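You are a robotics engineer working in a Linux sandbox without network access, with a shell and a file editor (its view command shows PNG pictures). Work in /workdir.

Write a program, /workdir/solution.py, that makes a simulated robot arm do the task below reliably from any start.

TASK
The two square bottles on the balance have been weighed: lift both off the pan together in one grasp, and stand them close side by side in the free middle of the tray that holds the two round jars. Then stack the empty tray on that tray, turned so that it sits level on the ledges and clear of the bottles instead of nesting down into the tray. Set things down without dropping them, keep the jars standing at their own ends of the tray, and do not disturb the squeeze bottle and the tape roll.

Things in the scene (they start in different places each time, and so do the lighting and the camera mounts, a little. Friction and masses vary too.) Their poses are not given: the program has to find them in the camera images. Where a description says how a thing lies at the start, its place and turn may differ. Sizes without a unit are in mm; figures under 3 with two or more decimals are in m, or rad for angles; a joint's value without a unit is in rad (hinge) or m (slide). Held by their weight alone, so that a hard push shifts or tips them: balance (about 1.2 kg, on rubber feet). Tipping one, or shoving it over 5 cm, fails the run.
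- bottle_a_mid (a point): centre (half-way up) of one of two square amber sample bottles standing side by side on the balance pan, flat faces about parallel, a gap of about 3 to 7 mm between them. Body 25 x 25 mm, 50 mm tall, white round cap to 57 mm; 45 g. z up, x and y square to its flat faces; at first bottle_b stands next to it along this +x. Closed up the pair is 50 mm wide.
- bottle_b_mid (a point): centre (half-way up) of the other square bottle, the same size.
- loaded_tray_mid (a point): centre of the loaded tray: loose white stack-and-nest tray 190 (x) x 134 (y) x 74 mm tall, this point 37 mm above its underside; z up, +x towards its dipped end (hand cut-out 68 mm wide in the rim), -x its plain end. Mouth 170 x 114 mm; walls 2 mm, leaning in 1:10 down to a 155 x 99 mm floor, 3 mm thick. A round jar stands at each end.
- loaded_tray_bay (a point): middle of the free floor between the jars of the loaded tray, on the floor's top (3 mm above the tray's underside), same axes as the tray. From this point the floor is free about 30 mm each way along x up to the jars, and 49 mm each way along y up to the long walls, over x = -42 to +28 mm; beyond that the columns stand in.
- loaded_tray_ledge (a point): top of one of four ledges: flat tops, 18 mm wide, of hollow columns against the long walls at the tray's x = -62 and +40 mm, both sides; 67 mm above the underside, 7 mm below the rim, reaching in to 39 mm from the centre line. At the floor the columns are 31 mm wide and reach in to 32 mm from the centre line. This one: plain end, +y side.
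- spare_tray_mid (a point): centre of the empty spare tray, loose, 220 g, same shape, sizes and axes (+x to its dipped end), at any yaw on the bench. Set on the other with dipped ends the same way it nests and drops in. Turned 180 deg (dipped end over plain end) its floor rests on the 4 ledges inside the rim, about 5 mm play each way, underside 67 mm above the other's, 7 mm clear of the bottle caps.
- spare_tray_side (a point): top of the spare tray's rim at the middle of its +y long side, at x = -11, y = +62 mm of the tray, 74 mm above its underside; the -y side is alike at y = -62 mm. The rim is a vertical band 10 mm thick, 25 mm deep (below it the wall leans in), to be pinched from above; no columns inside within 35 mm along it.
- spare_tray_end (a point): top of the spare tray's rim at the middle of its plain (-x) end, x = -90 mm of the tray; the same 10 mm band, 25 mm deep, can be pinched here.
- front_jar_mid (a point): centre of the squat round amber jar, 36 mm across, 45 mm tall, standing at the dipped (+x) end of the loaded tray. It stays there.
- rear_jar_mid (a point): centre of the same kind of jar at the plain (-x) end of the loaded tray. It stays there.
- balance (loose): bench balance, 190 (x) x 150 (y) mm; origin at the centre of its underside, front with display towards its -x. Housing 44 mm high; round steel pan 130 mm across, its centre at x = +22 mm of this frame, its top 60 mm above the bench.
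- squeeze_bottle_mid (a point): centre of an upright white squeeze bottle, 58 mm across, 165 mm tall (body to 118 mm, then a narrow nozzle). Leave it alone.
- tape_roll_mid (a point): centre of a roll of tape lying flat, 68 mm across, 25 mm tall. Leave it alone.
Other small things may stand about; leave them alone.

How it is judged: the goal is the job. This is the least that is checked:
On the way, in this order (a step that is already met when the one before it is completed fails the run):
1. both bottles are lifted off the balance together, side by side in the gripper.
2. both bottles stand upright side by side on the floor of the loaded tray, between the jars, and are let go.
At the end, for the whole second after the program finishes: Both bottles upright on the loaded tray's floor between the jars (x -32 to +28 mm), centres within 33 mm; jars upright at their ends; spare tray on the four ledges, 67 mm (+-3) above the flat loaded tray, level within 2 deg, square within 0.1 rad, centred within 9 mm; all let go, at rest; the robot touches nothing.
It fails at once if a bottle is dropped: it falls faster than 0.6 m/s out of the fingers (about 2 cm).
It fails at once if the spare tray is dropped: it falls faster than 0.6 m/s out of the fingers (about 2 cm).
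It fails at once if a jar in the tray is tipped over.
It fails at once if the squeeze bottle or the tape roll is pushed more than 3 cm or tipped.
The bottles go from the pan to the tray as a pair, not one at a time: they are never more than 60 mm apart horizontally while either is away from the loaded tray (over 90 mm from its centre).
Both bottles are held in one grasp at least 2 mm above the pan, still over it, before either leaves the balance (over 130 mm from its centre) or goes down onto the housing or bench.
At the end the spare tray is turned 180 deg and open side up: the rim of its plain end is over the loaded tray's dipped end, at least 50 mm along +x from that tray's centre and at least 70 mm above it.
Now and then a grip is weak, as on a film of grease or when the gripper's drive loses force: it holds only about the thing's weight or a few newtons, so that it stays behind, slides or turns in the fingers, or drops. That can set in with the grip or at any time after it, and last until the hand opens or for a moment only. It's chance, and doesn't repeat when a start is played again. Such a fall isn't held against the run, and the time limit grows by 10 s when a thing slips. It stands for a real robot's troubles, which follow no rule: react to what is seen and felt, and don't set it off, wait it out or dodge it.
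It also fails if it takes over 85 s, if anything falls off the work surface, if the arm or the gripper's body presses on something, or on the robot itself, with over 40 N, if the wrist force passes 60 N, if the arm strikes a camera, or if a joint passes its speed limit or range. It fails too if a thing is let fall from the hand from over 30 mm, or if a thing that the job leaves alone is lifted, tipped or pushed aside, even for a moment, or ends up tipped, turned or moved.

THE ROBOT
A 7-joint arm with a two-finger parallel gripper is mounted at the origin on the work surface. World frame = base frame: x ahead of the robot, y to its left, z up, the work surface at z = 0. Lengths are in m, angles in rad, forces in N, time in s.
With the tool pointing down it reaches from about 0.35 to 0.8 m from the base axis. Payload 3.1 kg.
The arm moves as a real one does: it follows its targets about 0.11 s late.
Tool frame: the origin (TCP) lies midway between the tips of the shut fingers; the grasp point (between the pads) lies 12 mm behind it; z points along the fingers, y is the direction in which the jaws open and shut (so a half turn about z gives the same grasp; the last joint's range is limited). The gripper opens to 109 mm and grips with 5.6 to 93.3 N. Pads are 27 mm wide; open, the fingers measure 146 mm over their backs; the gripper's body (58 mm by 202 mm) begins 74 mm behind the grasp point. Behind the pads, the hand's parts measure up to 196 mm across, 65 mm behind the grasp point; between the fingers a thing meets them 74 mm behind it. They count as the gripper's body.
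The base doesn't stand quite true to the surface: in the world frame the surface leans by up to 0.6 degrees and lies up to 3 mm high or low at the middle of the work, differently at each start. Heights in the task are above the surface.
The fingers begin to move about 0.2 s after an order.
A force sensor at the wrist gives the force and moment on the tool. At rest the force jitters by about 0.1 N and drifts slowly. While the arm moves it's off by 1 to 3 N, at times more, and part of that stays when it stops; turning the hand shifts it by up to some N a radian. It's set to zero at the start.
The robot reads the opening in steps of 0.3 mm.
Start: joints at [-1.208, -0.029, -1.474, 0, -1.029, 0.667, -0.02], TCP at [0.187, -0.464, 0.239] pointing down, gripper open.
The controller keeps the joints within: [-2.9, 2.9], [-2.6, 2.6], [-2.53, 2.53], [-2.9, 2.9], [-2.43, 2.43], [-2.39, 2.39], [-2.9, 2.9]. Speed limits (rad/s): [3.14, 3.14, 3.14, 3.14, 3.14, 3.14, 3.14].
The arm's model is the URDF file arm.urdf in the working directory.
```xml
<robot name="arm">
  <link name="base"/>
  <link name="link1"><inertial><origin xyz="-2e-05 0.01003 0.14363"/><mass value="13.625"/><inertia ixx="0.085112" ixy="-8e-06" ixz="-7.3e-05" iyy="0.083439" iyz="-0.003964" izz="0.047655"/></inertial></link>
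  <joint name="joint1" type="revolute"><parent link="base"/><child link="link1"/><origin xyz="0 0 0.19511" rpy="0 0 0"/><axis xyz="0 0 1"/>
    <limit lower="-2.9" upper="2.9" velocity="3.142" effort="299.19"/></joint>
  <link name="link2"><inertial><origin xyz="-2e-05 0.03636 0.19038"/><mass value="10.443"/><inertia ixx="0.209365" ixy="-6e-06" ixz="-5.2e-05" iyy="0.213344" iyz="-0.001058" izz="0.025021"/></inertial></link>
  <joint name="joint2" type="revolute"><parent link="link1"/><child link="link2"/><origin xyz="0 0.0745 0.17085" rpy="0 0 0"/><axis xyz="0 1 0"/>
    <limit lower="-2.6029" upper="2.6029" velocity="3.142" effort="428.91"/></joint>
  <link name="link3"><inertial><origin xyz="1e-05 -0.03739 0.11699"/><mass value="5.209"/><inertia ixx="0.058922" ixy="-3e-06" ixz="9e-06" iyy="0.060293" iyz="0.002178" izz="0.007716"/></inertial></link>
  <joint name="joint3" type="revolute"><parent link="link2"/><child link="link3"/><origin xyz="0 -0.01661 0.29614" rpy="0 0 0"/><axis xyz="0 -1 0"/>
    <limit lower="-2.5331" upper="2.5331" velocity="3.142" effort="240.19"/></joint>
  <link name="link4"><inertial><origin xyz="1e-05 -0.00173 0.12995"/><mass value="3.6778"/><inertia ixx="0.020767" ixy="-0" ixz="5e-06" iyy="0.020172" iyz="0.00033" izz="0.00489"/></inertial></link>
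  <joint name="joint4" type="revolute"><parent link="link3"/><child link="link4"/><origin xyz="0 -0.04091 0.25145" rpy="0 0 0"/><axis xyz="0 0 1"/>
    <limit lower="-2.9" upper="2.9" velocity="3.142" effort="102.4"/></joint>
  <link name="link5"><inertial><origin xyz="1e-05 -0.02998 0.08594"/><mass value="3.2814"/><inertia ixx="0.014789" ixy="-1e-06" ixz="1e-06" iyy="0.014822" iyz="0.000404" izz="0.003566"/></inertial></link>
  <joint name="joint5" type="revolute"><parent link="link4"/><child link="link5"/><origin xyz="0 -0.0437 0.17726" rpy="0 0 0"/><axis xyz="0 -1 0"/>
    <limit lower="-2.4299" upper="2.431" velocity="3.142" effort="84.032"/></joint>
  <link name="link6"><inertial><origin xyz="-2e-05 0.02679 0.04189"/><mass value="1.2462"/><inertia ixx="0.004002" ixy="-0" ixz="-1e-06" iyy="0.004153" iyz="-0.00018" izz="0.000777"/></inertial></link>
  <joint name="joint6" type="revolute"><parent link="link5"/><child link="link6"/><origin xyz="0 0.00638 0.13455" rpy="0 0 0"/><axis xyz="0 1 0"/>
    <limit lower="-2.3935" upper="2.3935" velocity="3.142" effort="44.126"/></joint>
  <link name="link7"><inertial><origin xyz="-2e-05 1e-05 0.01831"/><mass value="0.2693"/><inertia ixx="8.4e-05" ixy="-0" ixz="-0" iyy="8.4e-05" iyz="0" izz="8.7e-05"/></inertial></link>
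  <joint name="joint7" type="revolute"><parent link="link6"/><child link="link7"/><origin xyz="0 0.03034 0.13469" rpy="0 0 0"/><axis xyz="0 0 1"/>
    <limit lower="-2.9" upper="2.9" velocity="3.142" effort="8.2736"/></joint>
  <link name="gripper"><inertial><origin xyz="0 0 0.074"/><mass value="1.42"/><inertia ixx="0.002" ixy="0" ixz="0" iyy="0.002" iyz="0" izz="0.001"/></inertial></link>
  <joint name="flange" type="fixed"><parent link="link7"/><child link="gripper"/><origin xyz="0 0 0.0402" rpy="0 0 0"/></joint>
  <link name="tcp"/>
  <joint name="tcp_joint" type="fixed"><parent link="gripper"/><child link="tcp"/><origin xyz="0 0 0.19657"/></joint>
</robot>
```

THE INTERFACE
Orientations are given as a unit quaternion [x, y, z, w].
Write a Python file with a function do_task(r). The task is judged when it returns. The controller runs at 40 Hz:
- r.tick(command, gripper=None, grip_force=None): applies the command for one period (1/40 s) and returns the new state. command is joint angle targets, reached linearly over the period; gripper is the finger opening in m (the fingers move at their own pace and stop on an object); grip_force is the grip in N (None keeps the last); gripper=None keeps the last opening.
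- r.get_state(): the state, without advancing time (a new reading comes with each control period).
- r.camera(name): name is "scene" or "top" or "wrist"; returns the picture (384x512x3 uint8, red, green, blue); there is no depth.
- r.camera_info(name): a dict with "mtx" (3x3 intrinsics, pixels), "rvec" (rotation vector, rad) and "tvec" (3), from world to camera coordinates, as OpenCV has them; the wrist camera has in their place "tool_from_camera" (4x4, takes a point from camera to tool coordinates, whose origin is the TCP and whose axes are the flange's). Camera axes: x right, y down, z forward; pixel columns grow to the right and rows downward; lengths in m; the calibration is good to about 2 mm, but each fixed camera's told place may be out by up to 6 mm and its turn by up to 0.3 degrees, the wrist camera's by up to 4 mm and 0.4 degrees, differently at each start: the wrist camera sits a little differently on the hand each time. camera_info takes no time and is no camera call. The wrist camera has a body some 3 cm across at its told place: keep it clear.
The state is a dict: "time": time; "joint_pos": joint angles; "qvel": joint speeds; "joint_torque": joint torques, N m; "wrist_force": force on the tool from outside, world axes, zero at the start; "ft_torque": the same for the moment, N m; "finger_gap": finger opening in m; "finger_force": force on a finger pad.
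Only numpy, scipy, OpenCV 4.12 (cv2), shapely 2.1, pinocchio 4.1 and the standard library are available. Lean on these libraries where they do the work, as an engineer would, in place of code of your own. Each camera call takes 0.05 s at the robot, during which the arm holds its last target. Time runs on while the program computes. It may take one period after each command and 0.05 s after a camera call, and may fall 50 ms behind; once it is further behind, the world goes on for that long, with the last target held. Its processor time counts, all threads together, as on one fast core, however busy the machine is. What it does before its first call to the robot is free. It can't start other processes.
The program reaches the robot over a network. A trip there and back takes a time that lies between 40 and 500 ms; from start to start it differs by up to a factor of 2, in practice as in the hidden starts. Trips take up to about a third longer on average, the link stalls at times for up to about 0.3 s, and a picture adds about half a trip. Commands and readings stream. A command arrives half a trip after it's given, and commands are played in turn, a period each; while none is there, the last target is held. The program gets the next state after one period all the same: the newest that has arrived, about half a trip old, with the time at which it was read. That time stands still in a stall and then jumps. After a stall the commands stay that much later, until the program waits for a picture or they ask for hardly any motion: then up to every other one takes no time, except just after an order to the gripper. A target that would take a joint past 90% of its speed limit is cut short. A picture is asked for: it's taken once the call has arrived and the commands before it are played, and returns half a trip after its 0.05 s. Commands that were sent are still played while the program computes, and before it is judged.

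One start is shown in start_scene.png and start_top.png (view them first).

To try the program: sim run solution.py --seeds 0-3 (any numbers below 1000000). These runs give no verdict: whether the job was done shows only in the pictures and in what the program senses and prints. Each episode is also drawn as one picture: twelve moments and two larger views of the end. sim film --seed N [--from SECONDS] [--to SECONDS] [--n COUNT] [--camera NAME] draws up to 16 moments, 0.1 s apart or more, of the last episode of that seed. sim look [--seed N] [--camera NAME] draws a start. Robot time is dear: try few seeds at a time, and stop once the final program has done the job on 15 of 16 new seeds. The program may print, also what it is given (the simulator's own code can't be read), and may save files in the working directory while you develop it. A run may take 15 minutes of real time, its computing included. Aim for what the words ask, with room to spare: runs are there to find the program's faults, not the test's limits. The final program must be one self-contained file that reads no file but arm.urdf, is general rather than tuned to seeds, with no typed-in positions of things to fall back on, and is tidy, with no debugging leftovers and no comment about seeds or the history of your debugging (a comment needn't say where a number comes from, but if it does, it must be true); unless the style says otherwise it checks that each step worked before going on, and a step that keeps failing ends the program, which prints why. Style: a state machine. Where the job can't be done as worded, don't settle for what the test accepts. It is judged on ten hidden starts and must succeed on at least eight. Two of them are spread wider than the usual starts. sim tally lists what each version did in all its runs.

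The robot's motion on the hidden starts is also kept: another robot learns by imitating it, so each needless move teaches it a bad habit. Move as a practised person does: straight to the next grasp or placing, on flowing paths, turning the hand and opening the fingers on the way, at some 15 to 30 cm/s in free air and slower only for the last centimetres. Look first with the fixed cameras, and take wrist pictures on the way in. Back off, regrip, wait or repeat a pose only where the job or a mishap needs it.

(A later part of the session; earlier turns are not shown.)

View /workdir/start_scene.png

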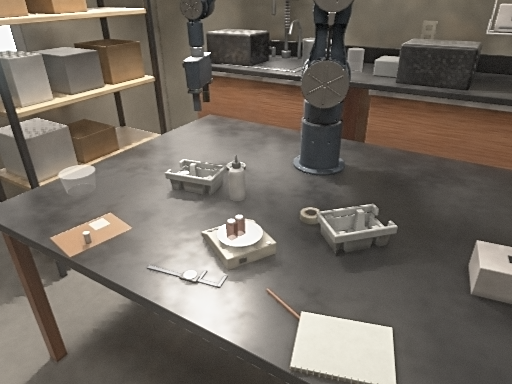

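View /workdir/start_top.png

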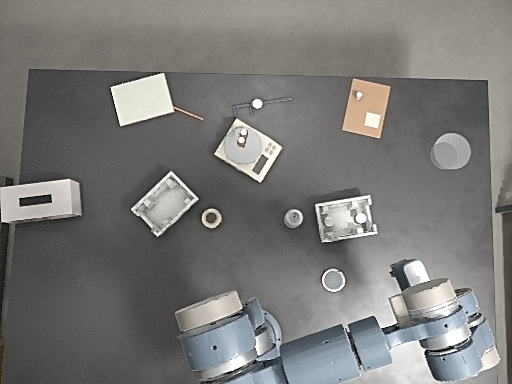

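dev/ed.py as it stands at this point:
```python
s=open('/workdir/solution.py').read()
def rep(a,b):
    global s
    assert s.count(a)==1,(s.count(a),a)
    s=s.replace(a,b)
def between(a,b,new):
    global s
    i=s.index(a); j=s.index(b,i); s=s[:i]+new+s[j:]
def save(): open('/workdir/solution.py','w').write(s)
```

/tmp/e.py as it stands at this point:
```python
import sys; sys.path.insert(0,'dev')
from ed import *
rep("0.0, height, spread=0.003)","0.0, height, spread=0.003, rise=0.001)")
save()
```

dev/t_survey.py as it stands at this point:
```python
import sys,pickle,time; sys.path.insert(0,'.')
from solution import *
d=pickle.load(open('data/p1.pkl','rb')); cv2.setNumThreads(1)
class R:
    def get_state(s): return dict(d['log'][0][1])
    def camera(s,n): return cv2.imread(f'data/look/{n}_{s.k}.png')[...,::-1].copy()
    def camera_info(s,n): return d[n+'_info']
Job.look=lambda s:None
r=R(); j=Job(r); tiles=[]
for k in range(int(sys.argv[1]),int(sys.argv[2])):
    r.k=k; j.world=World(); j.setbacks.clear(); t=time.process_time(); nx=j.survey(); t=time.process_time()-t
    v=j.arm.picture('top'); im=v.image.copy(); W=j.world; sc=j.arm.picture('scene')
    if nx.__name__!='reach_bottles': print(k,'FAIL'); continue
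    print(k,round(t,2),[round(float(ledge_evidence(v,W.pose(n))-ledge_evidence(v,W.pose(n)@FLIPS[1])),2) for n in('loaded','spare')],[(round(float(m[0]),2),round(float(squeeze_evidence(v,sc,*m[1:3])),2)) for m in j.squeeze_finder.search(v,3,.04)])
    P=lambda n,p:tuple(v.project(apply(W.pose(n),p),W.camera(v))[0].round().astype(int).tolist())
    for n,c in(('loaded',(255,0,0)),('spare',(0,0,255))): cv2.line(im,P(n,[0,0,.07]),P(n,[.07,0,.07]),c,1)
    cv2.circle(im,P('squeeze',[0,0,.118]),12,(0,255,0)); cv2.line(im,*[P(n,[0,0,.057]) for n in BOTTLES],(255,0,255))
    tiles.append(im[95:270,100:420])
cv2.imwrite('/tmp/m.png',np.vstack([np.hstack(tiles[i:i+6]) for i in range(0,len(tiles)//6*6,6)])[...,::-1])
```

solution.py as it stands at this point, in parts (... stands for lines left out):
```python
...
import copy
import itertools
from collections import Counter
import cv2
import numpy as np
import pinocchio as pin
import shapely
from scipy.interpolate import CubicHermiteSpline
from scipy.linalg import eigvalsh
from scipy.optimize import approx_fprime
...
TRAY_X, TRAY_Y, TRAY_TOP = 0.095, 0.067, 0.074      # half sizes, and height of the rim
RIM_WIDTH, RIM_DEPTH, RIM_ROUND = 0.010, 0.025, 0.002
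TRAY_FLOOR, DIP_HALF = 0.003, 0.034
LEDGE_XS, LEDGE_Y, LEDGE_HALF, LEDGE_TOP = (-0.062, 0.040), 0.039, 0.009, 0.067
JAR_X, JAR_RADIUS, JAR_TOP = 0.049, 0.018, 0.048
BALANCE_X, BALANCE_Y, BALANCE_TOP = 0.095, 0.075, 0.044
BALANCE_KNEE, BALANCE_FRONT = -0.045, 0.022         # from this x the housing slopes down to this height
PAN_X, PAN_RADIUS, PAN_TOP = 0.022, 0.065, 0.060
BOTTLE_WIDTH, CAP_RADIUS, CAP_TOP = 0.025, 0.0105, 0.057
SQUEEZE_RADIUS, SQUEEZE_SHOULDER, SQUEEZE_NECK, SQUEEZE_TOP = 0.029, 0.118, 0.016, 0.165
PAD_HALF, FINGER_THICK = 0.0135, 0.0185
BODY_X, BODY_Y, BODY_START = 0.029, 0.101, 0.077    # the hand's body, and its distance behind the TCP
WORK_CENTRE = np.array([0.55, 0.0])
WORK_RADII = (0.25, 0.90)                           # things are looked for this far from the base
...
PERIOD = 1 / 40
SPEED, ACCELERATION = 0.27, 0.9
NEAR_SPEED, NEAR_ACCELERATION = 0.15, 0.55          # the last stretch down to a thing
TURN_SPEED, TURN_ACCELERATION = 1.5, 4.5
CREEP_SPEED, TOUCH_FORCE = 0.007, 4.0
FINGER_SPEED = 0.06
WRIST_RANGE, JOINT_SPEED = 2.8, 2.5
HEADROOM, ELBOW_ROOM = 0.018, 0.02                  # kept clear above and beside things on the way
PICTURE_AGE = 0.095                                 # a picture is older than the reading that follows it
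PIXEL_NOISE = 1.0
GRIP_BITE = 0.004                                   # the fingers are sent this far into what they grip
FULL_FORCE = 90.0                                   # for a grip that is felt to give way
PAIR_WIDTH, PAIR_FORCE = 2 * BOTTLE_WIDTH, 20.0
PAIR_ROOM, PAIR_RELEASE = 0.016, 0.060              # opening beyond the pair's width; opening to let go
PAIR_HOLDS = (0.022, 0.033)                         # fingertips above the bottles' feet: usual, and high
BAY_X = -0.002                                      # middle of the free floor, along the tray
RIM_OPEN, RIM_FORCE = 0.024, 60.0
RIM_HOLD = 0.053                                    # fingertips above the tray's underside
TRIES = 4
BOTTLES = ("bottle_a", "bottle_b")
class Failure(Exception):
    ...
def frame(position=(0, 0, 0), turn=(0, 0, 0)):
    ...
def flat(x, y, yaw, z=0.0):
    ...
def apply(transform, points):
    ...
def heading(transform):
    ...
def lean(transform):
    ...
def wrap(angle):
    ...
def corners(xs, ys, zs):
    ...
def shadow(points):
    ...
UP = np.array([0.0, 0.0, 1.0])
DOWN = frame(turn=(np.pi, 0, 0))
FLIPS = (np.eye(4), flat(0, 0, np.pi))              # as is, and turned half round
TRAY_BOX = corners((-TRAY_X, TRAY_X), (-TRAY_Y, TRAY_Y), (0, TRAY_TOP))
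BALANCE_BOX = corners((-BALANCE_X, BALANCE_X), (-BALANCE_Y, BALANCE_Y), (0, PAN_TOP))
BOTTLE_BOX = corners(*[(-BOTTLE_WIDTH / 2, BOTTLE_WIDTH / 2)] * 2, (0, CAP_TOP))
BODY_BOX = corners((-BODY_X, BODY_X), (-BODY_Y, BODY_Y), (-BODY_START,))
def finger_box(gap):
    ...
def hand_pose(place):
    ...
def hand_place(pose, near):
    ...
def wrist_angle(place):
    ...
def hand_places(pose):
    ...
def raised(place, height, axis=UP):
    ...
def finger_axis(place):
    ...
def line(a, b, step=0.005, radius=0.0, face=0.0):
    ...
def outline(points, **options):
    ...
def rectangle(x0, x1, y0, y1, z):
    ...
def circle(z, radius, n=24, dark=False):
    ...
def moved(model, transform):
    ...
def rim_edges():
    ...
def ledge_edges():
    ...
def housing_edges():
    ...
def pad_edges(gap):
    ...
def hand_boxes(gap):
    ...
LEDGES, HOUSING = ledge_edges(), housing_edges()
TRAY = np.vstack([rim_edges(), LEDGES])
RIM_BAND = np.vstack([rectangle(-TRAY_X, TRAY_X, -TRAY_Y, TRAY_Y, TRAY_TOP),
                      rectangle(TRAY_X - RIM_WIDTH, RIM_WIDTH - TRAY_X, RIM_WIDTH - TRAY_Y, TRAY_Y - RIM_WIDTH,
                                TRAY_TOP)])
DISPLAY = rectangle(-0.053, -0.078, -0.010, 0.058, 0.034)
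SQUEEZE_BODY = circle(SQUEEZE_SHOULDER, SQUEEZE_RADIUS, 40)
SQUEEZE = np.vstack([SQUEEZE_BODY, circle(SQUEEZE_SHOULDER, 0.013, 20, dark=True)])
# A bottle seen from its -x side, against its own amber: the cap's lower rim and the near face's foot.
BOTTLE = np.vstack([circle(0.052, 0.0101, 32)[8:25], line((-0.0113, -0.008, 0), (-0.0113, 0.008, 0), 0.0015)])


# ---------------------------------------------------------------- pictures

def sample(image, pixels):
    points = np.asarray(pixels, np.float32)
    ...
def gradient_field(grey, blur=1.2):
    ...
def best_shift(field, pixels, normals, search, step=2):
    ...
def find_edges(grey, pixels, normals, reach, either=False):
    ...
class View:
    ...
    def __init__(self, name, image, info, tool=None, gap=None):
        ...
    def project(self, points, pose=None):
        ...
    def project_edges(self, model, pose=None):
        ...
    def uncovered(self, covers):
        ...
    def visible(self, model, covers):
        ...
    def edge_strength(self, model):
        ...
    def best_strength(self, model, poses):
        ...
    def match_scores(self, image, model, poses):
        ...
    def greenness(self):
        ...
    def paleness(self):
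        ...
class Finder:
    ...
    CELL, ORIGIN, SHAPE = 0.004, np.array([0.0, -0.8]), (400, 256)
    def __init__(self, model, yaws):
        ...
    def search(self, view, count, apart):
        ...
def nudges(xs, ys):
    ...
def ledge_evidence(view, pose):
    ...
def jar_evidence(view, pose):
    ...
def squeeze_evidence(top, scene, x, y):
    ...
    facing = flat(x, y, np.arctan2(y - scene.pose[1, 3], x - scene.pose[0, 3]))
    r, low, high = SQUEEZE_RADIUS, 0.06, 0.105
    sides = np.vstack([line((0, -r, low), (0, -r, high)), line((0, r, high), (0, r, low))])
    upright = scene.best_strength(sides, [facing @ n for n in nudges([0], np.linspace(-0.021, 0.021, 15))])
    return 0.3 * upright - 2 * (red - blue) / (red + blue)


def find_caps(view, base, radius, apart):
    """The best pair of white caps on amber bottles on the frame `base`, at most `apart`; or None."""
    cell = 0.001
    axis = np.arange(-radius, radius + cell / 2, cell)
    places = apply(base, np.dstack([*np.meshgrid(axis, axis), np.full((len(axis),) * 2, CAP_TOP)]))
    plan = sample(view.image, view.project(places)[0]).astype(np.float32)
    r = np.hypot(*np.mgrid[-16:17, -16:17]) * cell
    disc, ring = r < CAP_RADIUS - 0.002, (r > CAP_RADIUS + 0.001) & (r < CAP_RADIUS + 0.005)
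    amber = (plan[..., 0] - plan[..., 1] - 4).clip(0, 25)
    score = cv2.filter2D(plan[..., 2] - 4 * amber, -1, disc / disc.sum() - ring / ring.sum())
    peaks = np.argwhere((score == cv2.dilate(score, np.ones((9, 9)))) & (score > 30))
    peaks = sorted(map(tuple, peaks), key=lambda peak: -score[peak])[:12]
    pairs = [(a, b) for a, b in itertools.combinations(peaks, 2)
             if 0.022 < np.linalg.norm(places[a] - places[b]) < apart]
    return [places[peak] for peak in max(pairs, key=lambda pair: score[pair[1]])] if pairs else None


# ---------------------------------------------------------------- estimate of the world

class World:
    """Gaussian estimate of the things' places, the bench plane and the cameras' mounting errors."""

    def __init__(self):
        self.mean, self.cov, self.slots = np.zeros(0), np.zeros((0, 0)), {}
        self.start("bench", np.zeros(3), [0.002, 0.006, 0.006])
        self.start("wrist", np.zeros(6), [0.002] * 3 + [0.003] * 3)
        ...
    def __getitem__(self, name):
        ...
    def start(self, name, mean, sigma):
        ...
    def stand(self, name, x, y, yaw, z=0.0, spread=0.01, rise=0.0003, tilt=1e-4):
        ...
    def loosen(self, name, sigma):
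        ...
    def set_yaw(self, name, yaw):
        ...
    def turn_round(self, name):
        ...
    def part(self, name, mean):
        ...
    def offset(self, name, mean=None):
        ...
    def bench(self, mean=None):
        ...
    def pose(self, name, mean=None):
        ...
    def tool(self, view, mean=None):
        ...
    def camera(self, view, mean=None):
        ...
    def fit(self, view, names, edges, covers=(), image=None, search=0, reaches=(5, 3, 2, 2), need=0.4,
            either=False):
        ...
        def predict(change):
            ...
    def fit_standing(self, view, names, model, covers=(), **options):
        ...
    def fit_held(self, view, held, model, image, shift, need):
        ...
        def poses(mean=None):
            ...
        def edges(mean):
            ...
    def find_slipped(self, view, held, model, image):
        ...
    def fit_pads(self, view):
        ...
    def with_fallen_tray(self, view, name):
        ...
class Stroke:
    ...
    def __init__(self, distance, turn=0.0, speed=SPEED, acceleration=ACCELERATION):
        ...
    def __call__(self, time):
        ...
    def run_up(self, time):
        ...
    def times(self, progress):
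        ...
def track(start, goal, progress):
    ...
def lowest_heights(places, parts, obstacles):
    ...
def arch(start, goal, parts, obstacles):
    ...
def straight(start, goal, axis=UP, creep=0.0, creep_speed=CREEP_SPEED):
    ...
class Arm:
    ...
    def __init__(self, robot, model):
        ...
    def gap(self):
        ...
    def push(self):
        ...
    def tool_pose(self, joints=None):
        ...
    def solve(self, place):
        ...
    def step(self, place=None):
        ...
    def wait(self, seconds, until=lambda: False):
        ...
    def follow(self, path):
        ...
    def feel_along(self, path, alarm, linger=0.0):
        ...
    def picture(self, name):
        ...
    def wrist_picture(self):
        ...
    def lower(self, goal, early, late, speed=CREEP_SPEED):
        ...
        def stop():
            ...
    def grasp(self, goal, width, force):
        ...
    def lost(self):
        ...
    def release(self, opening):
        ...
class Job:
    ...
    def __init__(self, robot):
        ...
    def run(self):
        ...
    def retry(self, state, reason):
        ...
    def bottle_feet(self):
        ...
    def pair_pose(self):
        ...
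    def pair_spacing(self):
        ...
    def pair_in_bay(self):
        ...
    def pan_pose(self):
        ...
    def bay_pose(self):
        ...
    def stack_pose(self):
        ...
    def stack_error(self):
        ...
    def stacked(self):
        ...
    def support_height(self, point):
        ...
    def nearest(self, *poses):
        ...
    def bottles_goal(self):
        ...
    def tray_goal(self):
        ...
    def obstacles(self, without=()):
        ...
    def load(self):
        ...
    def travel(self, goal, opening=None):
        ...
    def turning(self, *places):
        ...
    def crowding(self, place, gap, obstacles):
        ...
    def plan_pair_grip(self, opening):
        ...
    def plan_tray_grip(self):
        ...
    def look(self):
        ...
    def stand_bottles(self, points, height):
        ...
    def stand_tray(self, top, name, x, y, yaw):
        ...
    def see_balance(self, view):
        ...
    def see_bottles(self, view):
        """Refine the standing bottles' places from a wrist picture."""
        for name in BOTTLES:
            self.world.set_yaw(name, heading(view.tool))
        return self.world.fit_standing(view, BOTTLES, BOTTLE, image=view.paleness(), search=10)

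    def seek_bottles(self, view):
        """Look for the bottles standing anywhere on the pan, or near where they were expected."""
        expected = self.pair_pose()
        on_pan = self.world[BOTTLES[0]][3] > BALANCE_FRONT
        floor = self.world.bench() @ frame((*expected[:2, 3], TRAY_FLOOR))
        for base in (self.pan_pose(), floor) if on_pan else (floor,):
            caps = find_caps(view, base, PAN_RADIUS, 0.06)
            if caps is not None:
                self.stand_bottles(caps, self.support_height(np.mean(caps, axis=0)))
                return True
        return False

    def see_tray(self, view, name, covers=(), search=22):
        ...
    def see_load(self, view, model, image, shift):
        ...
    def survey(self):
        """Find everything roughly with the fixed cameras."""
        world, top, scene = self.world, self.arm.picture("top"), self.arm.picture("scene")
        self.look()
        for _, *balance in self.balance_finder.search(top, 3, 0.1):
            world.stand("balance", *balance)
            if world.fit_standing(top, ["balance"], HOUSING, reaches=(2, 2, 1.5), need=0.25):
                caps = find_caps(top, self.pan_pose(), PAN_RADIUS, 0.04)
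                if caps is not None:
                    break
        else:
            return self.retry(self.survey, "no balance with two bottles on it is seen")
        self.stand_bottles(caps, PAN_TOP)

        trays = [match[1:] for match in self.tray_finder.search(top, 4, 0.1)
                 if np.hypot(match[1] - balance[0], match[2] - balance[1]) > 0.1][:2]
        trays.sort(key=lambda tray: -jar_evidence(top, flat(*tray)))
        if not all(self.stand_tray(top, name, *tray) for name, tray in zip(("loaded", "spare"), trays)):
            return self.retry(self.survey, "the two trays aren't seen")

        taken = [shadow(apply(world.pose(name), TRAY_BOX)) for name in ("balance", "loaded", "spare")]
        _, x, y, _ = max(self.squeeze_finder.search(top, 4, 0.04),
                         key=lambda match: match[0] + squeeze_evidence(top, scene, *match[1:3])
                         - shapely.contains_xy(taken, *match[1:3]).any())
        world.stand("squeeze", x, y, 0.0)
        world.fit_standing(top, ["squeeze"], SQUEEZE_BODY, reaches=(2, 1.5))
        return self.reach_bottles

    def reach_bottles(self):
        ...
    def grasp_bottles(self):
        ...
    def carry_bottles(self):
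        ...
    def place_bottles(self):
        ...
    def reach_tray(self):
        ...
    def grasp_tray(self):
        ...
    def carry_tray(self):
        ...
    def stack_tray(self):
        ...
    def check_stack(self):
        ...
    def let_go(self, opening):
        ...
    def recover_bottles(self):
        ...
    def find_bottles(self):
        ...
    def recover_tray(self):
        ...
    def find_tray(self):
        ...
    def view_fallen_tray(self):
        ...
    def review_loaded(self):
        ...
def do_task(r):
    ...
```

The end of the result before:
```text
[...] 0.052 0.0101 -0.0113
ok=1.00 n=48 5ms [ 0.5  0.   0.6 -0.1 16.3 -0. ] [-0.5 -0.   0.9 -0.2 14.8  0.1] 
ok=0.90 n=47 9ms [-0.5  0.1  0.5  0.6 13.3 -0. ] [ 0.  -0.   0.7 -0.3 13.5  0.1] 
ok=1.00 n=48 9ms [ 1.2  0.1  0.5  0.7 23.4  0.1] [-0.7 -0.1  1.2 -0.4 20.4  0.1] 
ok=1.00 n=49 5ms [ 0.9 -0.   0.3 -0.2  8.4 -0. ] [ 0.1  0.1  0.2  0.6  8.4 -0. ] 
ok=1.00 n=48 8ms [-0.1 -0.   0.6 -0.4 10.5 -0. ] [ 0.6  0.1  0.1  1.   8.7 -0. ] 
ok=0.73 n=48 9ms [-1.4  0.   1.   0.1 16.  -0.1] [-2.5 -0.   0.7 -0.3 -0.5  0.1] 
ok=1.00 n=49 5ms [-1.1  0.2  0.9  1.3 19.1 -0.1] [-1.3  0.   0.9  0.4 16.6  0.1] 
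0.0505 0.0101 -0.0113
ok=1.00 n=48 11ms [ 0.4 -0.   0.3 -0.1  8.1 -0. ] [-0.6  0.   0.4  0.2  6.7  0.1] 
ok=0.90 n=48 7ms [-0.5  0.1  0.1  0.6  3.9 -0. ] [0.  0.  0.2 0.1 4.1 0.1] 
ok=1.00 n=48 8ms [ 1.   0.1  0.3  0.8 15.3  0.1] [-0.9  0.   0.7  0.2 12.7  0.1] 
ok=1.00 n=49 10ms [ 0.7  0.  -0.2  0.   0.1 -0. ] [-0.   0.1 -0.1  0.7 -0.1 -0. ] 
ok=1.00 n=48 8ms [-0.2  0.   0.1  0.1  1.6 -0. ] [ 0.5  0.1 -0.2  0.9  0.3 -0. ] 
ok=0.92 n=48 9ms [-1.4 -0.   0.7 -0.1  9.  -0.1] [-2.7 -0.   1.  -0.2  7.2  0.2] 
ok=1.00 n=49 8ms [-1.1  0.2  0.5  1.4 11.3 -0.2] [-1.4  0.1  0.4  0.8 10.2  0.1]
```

```bash
cd /workdir && cat > /tmp/e.py <<'E'
import sys; sys.path.insert(0,'dev')
from ed import *
rep("circle(0.052, 0.0101, 32)","circle(0.0505, 0.0101, 32)")
save()
E
python /tmp/e.py; ls -t data/*.pkl | head -4; python dev/replay.py 203589 | head -40
```

```text
data/run_659787.pkl
data/run_203589.pkl
data/run_111786.pkl
data/run_686995.pkl
survey
   1 [] ok=0.89 n=26 9ms [-0.5  0.3  2.3  0.1 -0.2 -1. ] bench [0. 0. 0.]
reach_bottles
   2 [] ok=0.84 n=26 11ms [-0.5  0.2  2.7  0.1 -0.2 -0.9] bench [ 1.2 -1.7 -1. ]
   2 ['balance'] ok=0.98 n=119 23ms [ 513.4 -258.6 6073.9   -0.    -0.    -0. ] bench [-0.4 -0.8 -9.8]
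   2 ('bottle_a', 'bottle_b') ok=0.88 n=56 17ms [ 528.8 -266.1 2697.4   60.    -0.     0. ] [ 541.5 -238.7 2665.9   60.     0.     0. ] bench [ -0.4  -2.2 -11.1]
grasp_bottles
3.3 s: the bottles aren't felt in the grip
find_bottles
   3 [] ok=0.90 n=26 9ms [-0.7 -0.2  2.5 -2.5  1.  -1.4] bench [ -0.4  -2.2 -11. ]
   3 ('bottle_a', 'bottle_b') ok=0.00 n=56 17ms [ 532.2 -265.9 2686.4   60.     0.     0. ] [ 566.3 -230.2 2686.4   60.     0.     0. ] bench [ -0.4  -2.2 -11. ]
reach_bottles
   4 [] ok=0.89 n=26 7ms [-0.7 -0.3  2.5 -2.6  1.  -1.8] bench [ -0.4  -2.2 -11. ]
   4 ['balance'] ok=0.89 n=124 16ms [ 513.6 -258.5 6072.7   -0.    -0.    -0. ] bench [ -0.7  -1.4 -13.7]
   4 ('bottle_a', 'bottle_b') ok=0.00 n=56 19ms [ 532.5 -265.7 2378.4   60.     0.     0. ] [ 566.8 -230.  2378.4   60.     0.     0. ] bench [ -0.7  -1.4 -13.7]
4.6 s: the bottles aren't seen where they were expected
find_bottles
   5 [] ok=0.76 n=26 11ms [-0.9 -0.4  2.5 -3.   2.1 -1.9] bench [ -0.8  -1.4 -13.7]
   5 ('bottle_a', 'bottle_b') ok=0.00 n=50 22ms [ 492.8 -217.3 2377.3   60.     0.     0. ] [ 483.2 -248.  2377.3   60.     0.     0. ] bench [ -0.8  -1.4 -13.7]
reach_bottles
   6 [] ok=0.70 n=26 6ms [-0.9 -0.4  2.5 -3.   2.  -1.9] bench [ -0.8  -1.3 -13.7]
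   6 ['balance'] ok=0.98 n=127 21ms [ 514.2 -259.1 6072.    -0.     0.    -0. ] bench [ -0.8  -0.7 -15.6]
   6 ('bottle_a', 'bottle_b') ok=0.00 n=56 21ms [ 493.4 -217.8 2835.4   60.     0.     0. ] [ 483.8 -248.5 2835.4   60.     0.     0. ] bench [ -0.8  -0.7 -15.6]
6.2 s: the bottles aren't seen where they were expected
find_bottles
   7 [] ok=0.61 n=26 9ms [-0.8 -0.5  2.6 -3.6  1.6 -2.1] bench [ -0.8  -0.7 -15.6]
   7 ('bottle_a', 'bottle_b') ok=0.49 n=56 20ms [ 543.4 -239.4 2759.5   60.     0.     0. ] [ 599.2 -228.2 2836.7   60.    -0.    -0. ] bench [ -0.8  -0.8 -15.7]
reach_bottles
   8 [] ok=0.79 n=26 6ms [-0.8 -0.5  2.6 -3.6  1.8 -2. ] bench [ -0.8  -0.8 -15.6]
   8 ['balance'] ok=0.96 n=119 14ms [ 514.6 -258.8 6073.    -0.     0.    -0. ] bench [ -0.5   0.3 -19.9]
   8 ('bottle_a', 'bottle_b') ok=0.00 n=56 15ms [ 543.8 -239.  1791.2   60.     0.     0. ] [ 599.6 -227.8 1791.2   60.     0.     0. ] bench [ -0.5   0.3 -19.9]
end the bottles aren't seen where they were expected, after 4 tries
```

```bash
cd /workdir && cat > dev/t_caps.py <<'E'
import sys,pickle; sys.path.insert(0,'.')
import solution as S
from solution import *
def cands(view,base,radius=PAN_RADIUS):
    cell = 0.001
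    axis = np.arange(-radius, radius + cell / 2, cell)
    places = apply(base, np.dstack([*np.meshgrid(axis, axis), np.full((len(axis),) * 2, CAP_TOP)]))
    plan = sample(view.image, view.project(places)[0]).astype(np.float32)
    r = np.hypot(*np.mgrid[-16:17, -16:17]) * cell
    disc, ring = r < CAP_RADIUS - 0.002, (r > CAP_RADIUS + 0.001) & (r < CAP_RADIUS + 0.005)
    amber = (plan[..., 0] - plan[..., 1] - 4).clip(0, 25)
    score = cv2.filter2D(plan[..., 2] - 4 * amber, -1, disc / disc.sum() - ring / ring.sum())
    peaks = np.argwhere((score == cv2.dilate(score, np.ones((9, 9)))) & (score > 20))
    peaks = sorted(map(tuple, peaks), key=lambda peak: -score[peak])[:7]
    sl=(-0.001,0,0.001)
    return [(p,int(score[p]),round(float(view.best_strength(circle(0,CAP_RADIUS),[frame(places[p])@n for n in nudges(sl,sl)])),2)) for p in peaks]
fc=S.find_caps
def fc2(view,base,radius,apart):
    print(view.name,*[f'{p[0]},{p[1]}:{s}/{q}' for p,s,q in cands(view,base)]); return fc(view,base,radius,apart)
S.find_caps=fc2
if sys.argv[1]=='s':
    sys.argv=['',0,48]; exec(open('dev/t_survey.py').read().replace("    print(k,round","    0 and print(k,round"))
else:
    src=open('dev/replay.py').read(); exec(src[:src.index('T=[v[1]')])
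E
for n in 203589 452595 390345 580001 686995; do python dev/t_caps.py $n | grep -e ^wrist -e ^top; done; python dev/t_caps.py s
```

```text
top 61,59:125/0.8 89,66:120/0.8 12,113:60/0.52 30,114:54/0.46 108,114:52/0.5 0,23:44/0.28 93,114:41/0.27
wrist 104,14:59/0.3 62,63:49/0.52 104,89:41/0.16 85,12:40/0.1 50,13:35/0.07 39,77:35/0.09 90,70:34/0.42
wrist 101,14:57/0.3 63,63:54/0.43 69,11:50/0.14 13,15:46/0.38 81,11:42/0.09 104,87:42/0.18 54,38:40/0.23
wrist 16,118:60/0.37 90,69:60/0.61 113,118:53/0.32 110,76:41/0.13 113,67:40/0.22 15,28:38/0.25 61,63:37/0.43
top 62,60:142/0.81 84,42:131/0.79 117,115:89/0.5 6,115:71/0.51 96,116:57/0.49 118,18:57/0.45 88,116:57/0.46
wrist 68,66:140/0.68 85,48:108/0.57 101,37:60/0.2 110,53:58/0.16 79,35:56/0.21 97,78:50/0.12 29,80:50/0.2
top 43,47:150/0.8 69,59:111/0.74 41,73:52/0.31 22,26:46/0.35 112,130:45/0.5 112,125:45/0.43 112,13:39/0.41
wrist 43,46:111/0.69 72,59:76/0.68 19,110:67/0.33 116,111:63/0.3 20,17:47/0.32 49,70:45/0.13 65,34:42/0.1
wrist 70,60:154/0.59 115,28:61/0.16 117,47:51/0.27 92,73:51/0.14 47,65:48/0.17 54,91:45/0.04 88,87:44/0.04
top 63,69:111/0.75 90,67:95/0.71 130,113:47/0.2 69,43:46/0.38 1,0:45/0.36 0,114:42/0.46 55,113:39/0.35
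wrist 81,18:85/0.3 38,29:80/0.42 117,95:72/0.42 0,92:71/0.16 61,70:61/0.2 130,130:55/0.19 90,94:53/0.13
wrist 79,60:93/0.31 45,68:78/0.43 58,104:65/0.19 51,98:64/0.2 23,76:62/0.19 43,24:61/0.34 85,130:56/0.19
top 43,47:150/0.8 69,59:111/0.74 41,73:52/0.31 22,26:46/0.35 112,130:45/0.5 112,125:45/0.43 112,13:39/0.41
wrist 38,38:132/0.65 73,56:90/0.61 72,96:72/0.31 26,96:64/0.34 66,32:59/0.04 52,13:54/0.09 98,86:50/0.24
top 91,40:137/0.81 68,59:127/0.8 0,110:62/0.62 124,111:57/0.53 111,110:47/0.47 101,110:46/0.32 71,109:45/0.46
top 42,47:170/0.83 62,67:146/0.81 130,110:70/0.59 103,110:68/0.57 16,110:64/0.5 0,94:51/0.57 66,36:50/0.28
top 69,39:171/0.84 62,67:158/0.82 118,112:73/0.54 7,112:67/0.53 93,113:60/0.55 43,38:47/0.36 38,54:39/0.33
top 39,71:110/0.64 68,64:78/0.53 40,42:50/0.38 15,83:46/0.37 16,14:44/0.36 25,41:42/0.4 11,67:39/0.33
top 73,68:144/0.8 80,38:139/0.8 18,118:57/0.44 0,117:56/0.47 118,117:54/0.42 102,117:52/0.51 63,115:41/0.37
top 69,72:151/0.83 52,94:135/0.82 13,115:74/0.54 111,116:60/0.54 35,116:60/0.55 12,16:55/0.54 12,7:53/0.44
top 68,68:113/0.76 39,60:102/0.74 13,113:71/0.51 12,17:46/0.42 12,5:43/0.34 30,115:42/0.4 13,100:40/0.39
top 66,34:126/0.78 66,63:103/0.74 67,0:55/0.45 128,110:54/0.52 2,110:50/0.52 27,110:50/0.46 100,110:48/0.44
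top 38,60:81/0.71 67,59:76/0.7 124,112:50/0.5 0,111:48/0.55 111,112:48/0.47 19,112:44/0.42 74,111:42/0.36
top 95,78:137/0.81 68,71:133/0.82 12,130:40/0.28 11,12:36/0.5 88,53:32/0.25 13,67:30/0.38 12,103:29/0.41
top 45,46:107/0.78 67,66:100/0.76 130,112:52/0.55 0,112:49/0.31 111,113:42/0.39 25,113:36/0.39 70,111:33/0.29
top 61,61:153/0.8 87,73:122/0.77 118,114:60/0.42 0,116:54/0.41 98,115:54/0.51 55,113:42/0.37 79,43:40/0.24
top 63,61:133/0.78 56,90:110/0.74 12,116:54/0.5 113,117:49/0.45 28,117:45/0.4 62,115:45/0.33 81,78:45/0.4
top 69,63:120/0.8 73,90:91/0.74 6,108:56/0.61 91,108:49/0.4 99,108:47/0.4 130,108:47/0.52 54,106:43/0.43
top 67,61:151/0.81 91,80:123/0.78 130,107:49/0.31 87,45:44/0.28 104,107:43/0.46 0,107:43/0.47 111,65:39/0.37
top 57,70:98/0.69 40,91:75/0.57 130,112:55/0.26 54,111:43/0.4 31,63:39/0.26 15,85:39/0.3 8,112:35/0.33
top 97,82:107/0.75 73,67:102/0.73 12,113:79/0.54 115,114:58/0.5 130,0:51/0.22 31,114:49/0.43 12,89:43/0.4
top 69,70:142/0.83 78,98:134/0.82 94,118:65/0.56 11,118:62/0.49 0,117:61/0.49 118,117:58/0.45 35,118:50/0.37
top 71,68:112/0.78 101,69:108/0.78 130,115:59/0.29 0,115:53/0.49 14,115:52/0.42 93,116:49/0.4 64,114:47/0.38
top 65,67:114/0.78 56,96:108/0.76 111,13:55/0.48 110,110:45/0.47 111,127:45/0.45 111,98:42/0.32 109,59:38/0.39
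top 82,46:141/0.8 57,57:104/0.74 0,108:52/0.56 23,109:46/0.41 66,23:45/0.3 126,109:44/0.5 64,108:42/0.35
top 40,58:108/0.77 68,60:100/0.75 0,108:60/0.51 130,108:56/0.6 19,107:52/0.42 104,108:48/0.43 0,0:39/0.47
top 61,64:166/0.83 48,87:131/0.79 17,118:86/0.53 16,8:55/0.49 38,118:52/0.46 17,98:50/0.47 55,118:47/0.3
top 60,63:140/0.79 68,91:102/0.7 115,112:75/0.47 116,9:56/0.49 52,111:53/0.46 39,76:50/0.31 116,97:44/0.47
top 62,29:124/0.77 68,57:100/0.73 125,115:54/0.56 0,116:51/0.55 59,0:51/0.32 23,116:47/0.45 109,116:38/0.38
top 17,113:58/0.48 78,93:52/0.45 62,67:50/0.47 87,113:43/0.43 103,99:40/0.4 88,48:39/0.4 15,8:39/0.4
top 61,57:142/0.81 83,39:130/0.79 116,112:88/0.5 6,112:71/0.51 95,113:58/0.49 116,16:56/0.46 116,94:52/0.45
top 62,68:109/0.74 89,66:93/0.7 0,0:46/0.41 68,43:45/0.37 118,113:45/0.48 0,113:40/0.46 54,112:39/0.35
top 43,46:150/0.8 69,58:109/0.73 42,73:51/0.31 22,26:47/0.34 110,130:46/0.51 111,13:39/0.41 24,66:37/0.24
top 68,68:103/0.75 93,54:94/0.73 0,0:55/0.55 19,116:52/0.46 0,116:50/0.55 130,114:47/0.35 72,115:41/0.39
top 85,86:114/0.73 66,63:111/0.73 12,114:70/0.53 112,88:50/0.41 93,54:49/0.41 118,114:48/0.51 130,0:46/0.09
top 63,61:126/0.79 35,64:90/0.72 20,116:77/0.55 122,118:50/0.38 90,117:43/0.35 19,95:43/0.46 19,0:41/0.41
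top 44,45:156/0.83 66,61:121/0.79 130,108:62/0.6 104,109:52/0.44 0,109:52/0.54 20,109:48/0.47 0,0:47/0.5
top 84,51:162/0.84 58,61:140/0.82 105,118:64/0.5 0,117:55/0.35 130,117:52/0.48 31,118:47/0.42 63,34:41/0.3
top 83,36:156/0.83 68,59:124/0.79 130,114:49/0.35 107,114:46/0.41 1,115:42/0.51 27,114:40/0.35 57,33:39/0.3
top 53,33:104/0.74 59,62:100/0.74 12,100:60/0.49 14,130:53/0.42 13,0:52/0.45 13,27:52/0.45 13,114:51/0.43
top 30,58:151/0.82 57,69:121/0.79 110,113:75/0.5 0,44:62/0.35 110,0:60/0.48 88,115:49/0.47 111,87:47/0.46
top 67,60:157/0.82 37,64:156/0.83 99,110:65/0.56 0,109:61/0.62 18,110:61/0.52 130,109:60/0.57 83,111:52/0.31
top 63,65:142/0.81 44,87:114/0.76 130,110:61/0.44 103,111:53/0.52 0,111:52/0.54 29,111:50/0.42 39,54:44/0.32
top 71,30:112/0.78 63,59:102/0.73 116,115:70/0.52 117,10:58/0.51 9,116:45/0.42 0,116:44/0.29 117,99:44/0.45
top 63,59:143/0.8 92,56:116/0.76 114,40:49/0.44 114,99:48/0.46 114,125:47/0.49 113,1:47/0.42 114,29:46/0.44
top 78,38:131/0.72 68,63:94/0.61 98,15:54/0.41 99,55:49/0.29 95,70:38/0.25 19,130:35/0.11 18,4:32/0.37
top 63,68:140/0.78 74,93:123/0.76 12,110:48/0.45 116,111:47/0.46 94,110:41/0.35 91,62:38/0.32 26,111:36/0.38
top 36,73:148/0.83 64,60:137/0.82 100,112:74/0.57 13,111:71/0.48 130,112:65/0.37 130,72:38/0.38 130,32:36/0.3
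top 68,69:63/0.54 0,0:59/0.56 97,60:56/0.51 0,108:47/0.51 127,108:45/0.5 63,108:43/0.33 75,108:43/0.33
top 89,54:126/0.79 66,71:103/0.77 16,112:72/0.53 15,17:52/0.51 123,113:44/0.48 14,0:43/0.4 34,113:43/0.44
top 58,30:139/0.8 68,56:111/0.77 0,110:50/0.39 53,0:49/0.32 28,110:47/0.47 130,110:45/0.55 113,110:44/0.5
top 38,80:121/0.77 64,68:84/0.68 113,130:49/0.5 13,99:43/0.38 114,15:42/0.39 113,59:40/0.35 113,112:40/0.46
```

```bash
cd /workdir && cat > /tmp/e.py <<'E'
import sys; sys.path.insert(0,'dev')
from ed import *
between("def find_caps(","    cell = 0.001",'''def find_caps(view, base, apart):
    """The best pair of white caps, at most `apart`, on amber bottles within a pan's width of `base`; or None."""
''')
rep("axis = np.arange(-radius, radius + cell / 2, cell)","axis = np.arange(-PAN_RADIUS, PAN_RADIUS + cell / 2, cell)")
between("    peaks = np.argwhere((score ==","\n\n# ---------------------------------------------------------------- estimate of the world",'''    score[np.hypot(*np.meshgrid(axis, axis)) > PAN_RADIUS - 0.008] = 0
    peaks = np.argwhere((score == cv2.dilate(score, np.ones((9, 9)))) & (score > 25))
    rim, shifts = circle(0, CAP_RADIUS), nudges(*[(-cell, 0, cell)] * 2)
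    caps = [(score[peak] * view.best_strength(rim, [frame(places[peak]) @ n for n in shifts]), places[peak])
            for peak in sorted(map(tuple, peaks), key=lambda peak: -score[peak])[:10]]      # glints aren't round
    pairs = [(min(a_score, b_score), [a, b]) for (a_score, a), (b_score, b) in itertools.combinations(caps, 2)
             if 0.022 < np.linalg.norm(a - b) < apart]
    return max(pairs, key=lambda pair: pair[0])[1] if pairs else None
''')
rep("find_caps(view, base, PAN_RADIUS, 0.06)","find_caps(view, base, 0.06)")
rep("find_caps(top, self.pan_pose(), PAN_RADIUS, 0.04)","find_caps(top, self.pan_pose(), 0.04)")
rep('world.stand("balance", *balance)','world.stand("balance", *balance, tilt=0.01)')
save()
E
python /tmp/e.py; python dev/replay.py 203589 | head -24;  python dev/t_survey.py 0 48 | awk '{print $1,$2}' | tr '\n' ';'; python -c "
import cv2,numpy as np
a,b=cv2.imread('/tmp/m0.png'),cv2.imread('/tmp/m.png'); d=(a!=b).any(2); print(a.shape,[int(d[i*175:(i+1)*175,j*320:(j+1)*320].sum()) for i in range(8) for j in range(6)])"
```

View /tmp/m.png

```text
survey
   1 [] ok=0.89 n=26 9ms [-0.5  0.3  2.3  0.1 -0.2 -1. ] bench [0. 0. 0.]
reach_bottles
   2 [] ok=0.84 n=26 10ms [-0.5  0.2  2.7  0.1 -0.2 -0.9] bench [ 1.2 -1.7 -1. ]
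   2 ['balance'] ok=0.98 n=119 20ms [ 514.  -258.9 6073.8   -0.    -2.1  -11.3] bench [-0.2  0.9 -4.9]
   2 ('bottle_a', 'bottle_b') ok=0.86 n=56 18ms [ 528.7 -266.  2697.2   60.    -0.     0. ] [ 541.3 -238.6 2677.5   60.     0.     0. ] bench [-0.3 -1.3 -9. ]
grasp_bottles
3.3 s: the bottles aren't felt in the grip
find_bottles
   3 [] ok=0.90 n=26 8ms [-0.7 -0.1  2.5 -2.   1.  -1.4] bench [-0.3 -1.3 -9. ]
   3 ('bottle_a', 'bottle_b') ok=0.87 n=56 16ms [ 530.8 -266.2 2684.2   60.    -0.     0. ] [ 543.4 -238.8 2668.5   60.     0.     0. ] bench [ -0.1  -3.2 -12.7]
reach_bottles
   4 [] ok=0.81 n=26 7ms [-0.7 -0.3  2.5 -2.6  0.9 -1.8] bench [ -0.1  -3.2 -12.6]
   4 ['balance'] ok=0.96 n=124 14ms [ 513.9 -258.5 6072.7   -0.1    2.1   -3.9] bench [ -0.6  -1.9 -13.7]
   4 ('bottle_a', 'bottle_b') ok=0.61 n=56 16ms [ 529.3 -265.4 2389.5   60.    -0.     0. ] [ 542.1 -238.  2390.    60.    -0.     0. ] bench [ -0.6  -2.3 -14.6]
grasp_bottles
5.0 s: the bottles aren't felt in the grip
find_bottles
   5 [] ok=0.76 n=26 9ms [-0.9 -0.3  2.4 -2.4  1.8 -2. ] bench [ -0.7  -2.2 -14.6]
   5 ('bottle_a', 'bottle_b') ok=0.41 n=52 22ms [ 530.4 -265.2 2397.    60.    -0.     0. ] [ 507.7 -268.7 2379.4   60.     0.    -0. ] bench [ -0.6  -2.1 -14.8]
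reach_bottles
   6 [] ok=0.70 n=26 10ms [-0.8 -0.3  2.5 -2.3  1.6 -1.9] bench [ -0.6  -2.  -14.9]
   6 ['balance'] ok=0.98 n=128 20ms [ 514.6 -259.1 6072.1   -0.1    3.4   -4.5] bench [ -0.8  -1.3 -15.4]
   6 ('bottle_a', 'bottle_b') ok=0.52 n=56 21ms [ 530.8 -266.8 2743.9   60.    -0.     0. ] [ 507.  -268.6 2835.4   60.     0.     0. ] bench [ -0.7  -1.2 -15.6]
0 0.3;1 0.27;2 0.24;3 0.27;4 0.25;5 0.3;6 0.27;7 0.27;8 0.25;9 0.28;10 0.26;11 0.24;12 0.21;13 0.2;14 0.23;15 0.22;16 0.28;17 0.27;18 0.25;19 0.26;20 0.24;21 0.26;22 0.23;23 0.26;24 0.28;25 0.23;26 0.31;27 0.25;28 0.23;29 0.24;30 0.26;31 0.23;32 0.25;33 0.28;34 0.32;35 0.29;36 0.28;37 0.25;38 0.27;39 0.29;40 0.23;41 0.21;42 0.22;43 0.22;44 0.22;45 0.21;46 0.26;47 0.23;(1400, 1920, 3) [0, 0, 0, 0, 0, 0, 0, 8, 0, 0, 3, 0, 0, 0, 0, 0, 0, 0, 9, 0, 0, 0, 1, 0, 0, 0, 0, 0, 1, 0, 0, 0, 0, 0, 0, 0, 9, 30, 0, 12, 0, 0, 0, 0, 0, 0, 0, 3]
```

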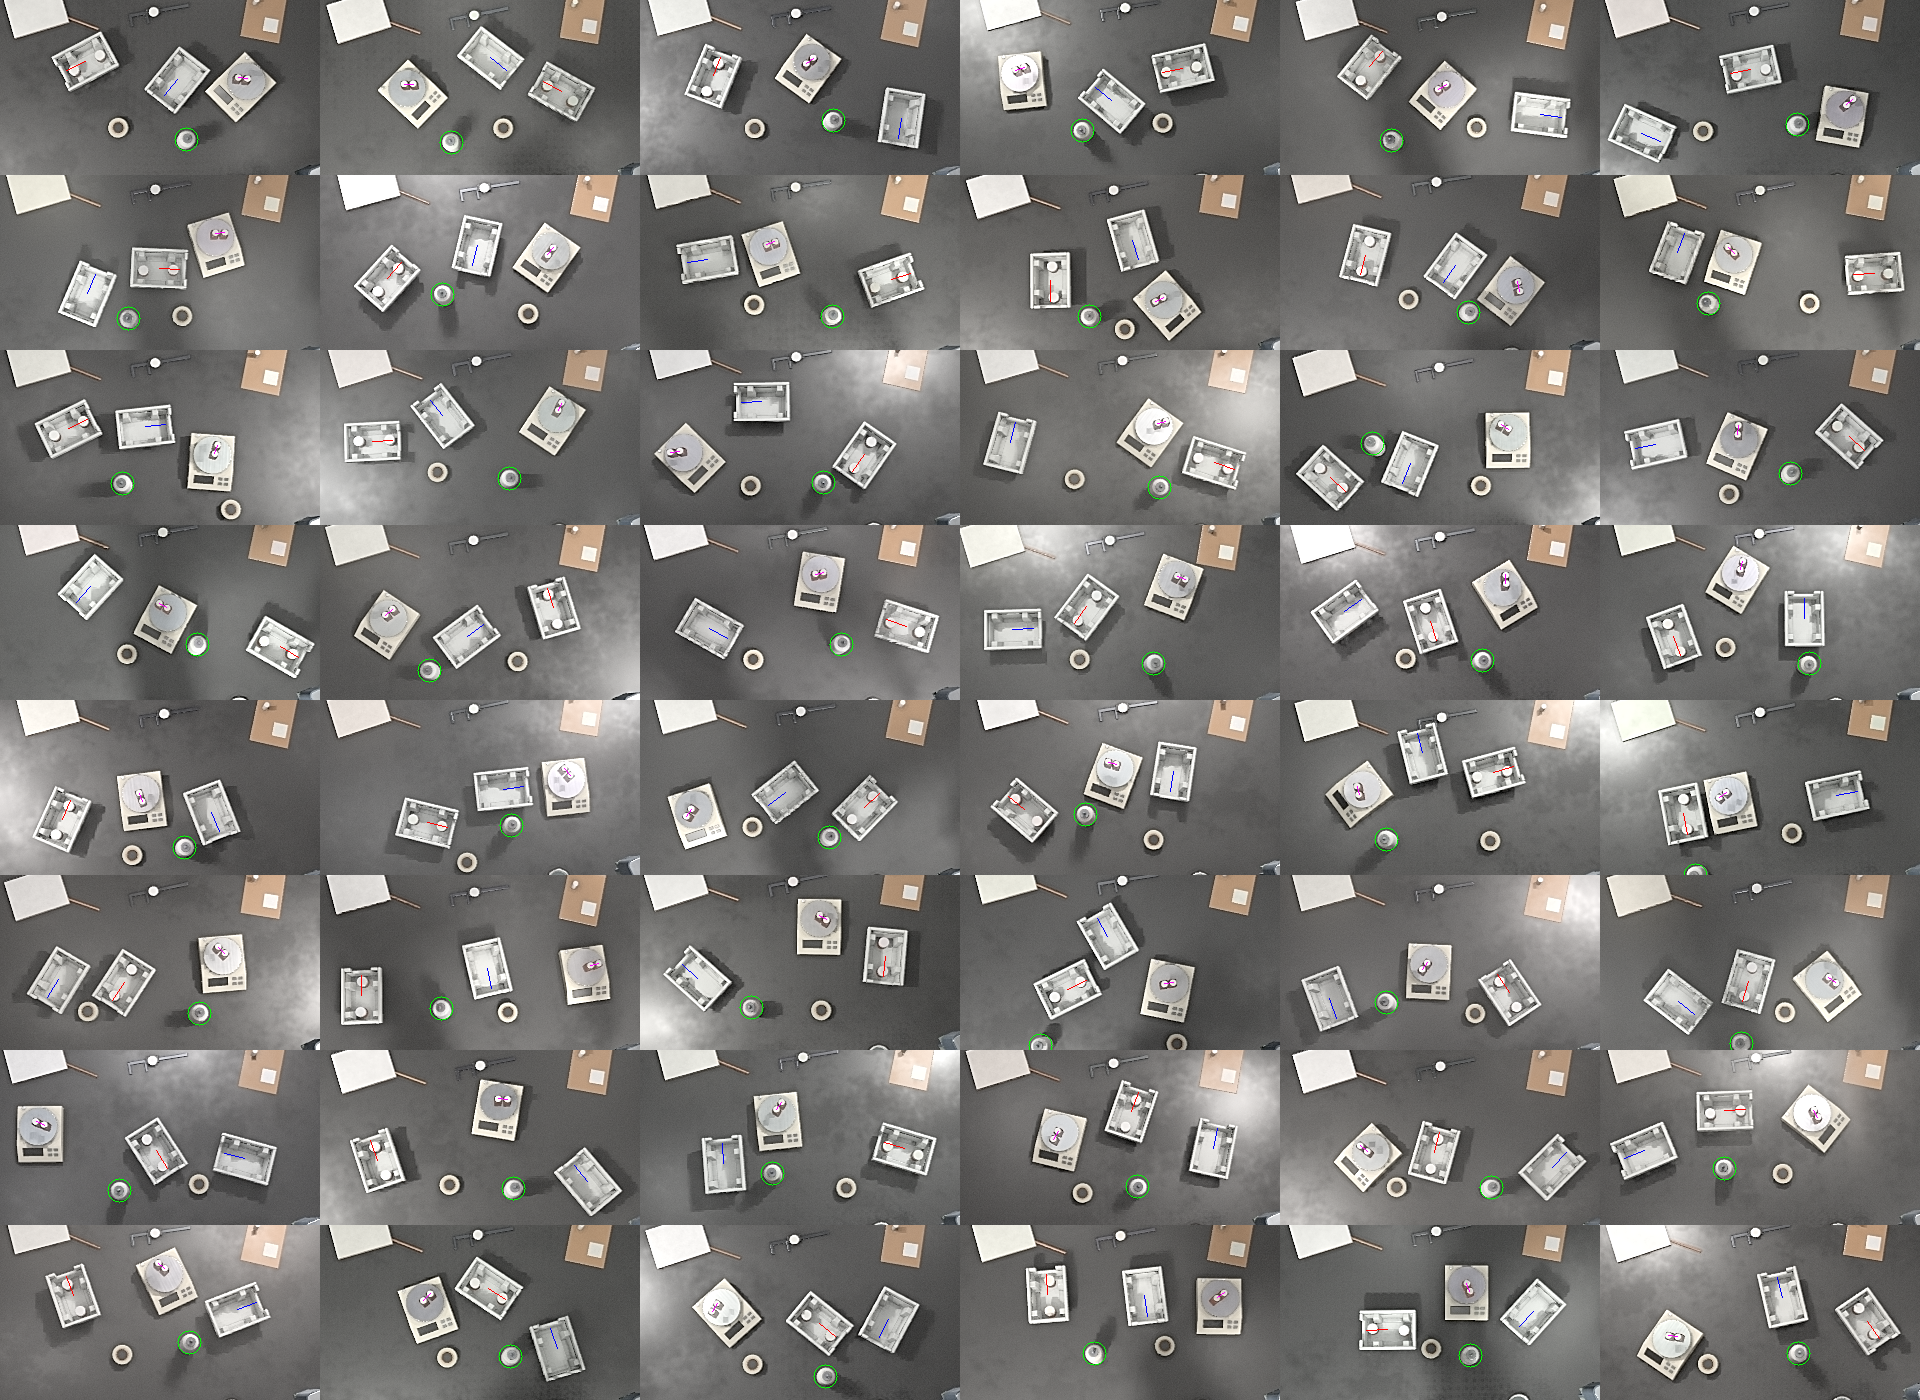

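```bash
cd /workdir && cat > /tmp/e.py <<'E'
import sys; sys.path.insert(0,'dev')
from ed import *
rep("image=view.paleness(), search=10)","image=view.paleness(), search=10, need=0.55)")
save()
E
python /tmp/e.py; python dev/replay.py 659787 | cut -c1-190; awk 'length>120{print FILENAME": "FNR}' solution.py; python - <<'E'
import ast,re
s=open('/workdir/solution.py').read(); t=ast.parse(s)
names=set()
for n in ast.walk(t):
    if isinstance(n,(ast.FunctionDef,ast.ClassDef)): names.add(n.name)
    if isinstance(n,ast.Name) and isinstance(n.ctx,ast.Store): names.add(n.id)
    if isinstance(n,ast.arg): names.add(n.arg)
print([n for n in names if len(re.findall(r'\b'+n+r'\b',s))<2])
E
```

```text
survey
   1 [] ok=0.89 n=26 13ms [-0.5  0.3  2.3  0.1 -0.2 -1. ] bench [0. 0. 0.]
reach_bottles
   2 [] ok=0.88 n=26 13ms [-0.5  0.2  2.6  0.  -0.2 -1.2] bench [ 1.2 -1.7 -1. ]
   2 ['balance'] ok=0.98 n=119 22ms [ 514.  -258.9 6074.2   -0.    -2.   -11.1] bench [-0.1  0.7 -4.9]
   2 ('bottle_a', 'bottle_b') ok=0.80 n=56 22ms [ 528.9 -266.1 2701.9   60.    -0.     0. ] [ 541.3 -238.7 2674.1   60.     0.     0. ] bench [-0.2 -1.4 -8.9]
grasp_bottles
carry_bottles
   3 [] ok=0.93 n=26 12ms [-0.7 -0.2  2.4 -2.   0.9 -1.8] bench [-0.2 -1.4 -8.9]
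   3 ['slip_bottle_a', 'slip_bottle_b'] ok=0.92 n=48 5ms [-1.4 -0.   0.7 -0.2  8.5 -0.1] [-2.7 -0.   1.  -0.2  6.8  0.2] bench [-0.1 -1.6 -9.1]
   3 ['loaded'] ok=1.00 n=89 15ms [ 559.9    2.4 4196.9    0.     0.     0. ] bench [-0.1 -1.1 -9.5]
place_bottles
   4 [] ok=0.57 n=26 10ms [-0.8 -0.2  2.2 -1.6  1.2 -2.5] bench [-0.1 -1.1 -9.5]
   4 ['loaded'] ok=0.89 n=83 12ms [ 559.7    3.  4194.3    0.     0.     0. ] bench [  0.2   0.9 -10.1]
   4 ('bottle_a', 'bottle_b') ok=1.00 n=54 26ms [  572.6    -2.5 -2071.1     3.     -0.      0. ] [  551.4    10.9 -2078.3     3.     -0.     -0. ] bench [ 0.1  1.1 -9.9]
reach_tray
   5 [] ok=1.00 n=26 15ms [-0.8 -0.4  2.2 -2.4  1.3 -2.4] bench [ 0.1  1.  -9.9]
   5 ['spare'] ok=0.93 n=119 23ms [ 529.2  305.1 3873.     0.1    0.     0. ] bench [  0.3   3.2 -10.5]
grasp_tray
carry_tray
   6 [] ok=0.68 n=26 13ms [-1.  -0.2  2.2 -1.7  2.2 -3.5] bench [  0.3   3.2 -10.5]
   6 ['slip_spare'] ok=0.90 n=80 8ms [ 0.2 -0.3 -0.6  0.9  1.6  0.3] bench [  0.2   3.1 -10.5]
stack_tray
check_stack
   7 [] ok=0.47 n=26 14ms [-1.  -0.2  2.2 -1.7  1.9 -3.5] bench [  0.2   3.1 -10.5]
   7 ['spare'] ok=0.89 n=114 20ms [ 560.5    3.1 7335.1   67.4   -4.3   -2.1] bench [  0.2   3.1 -11.3]
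['__call__', '__getitem__', 'do_task']
```

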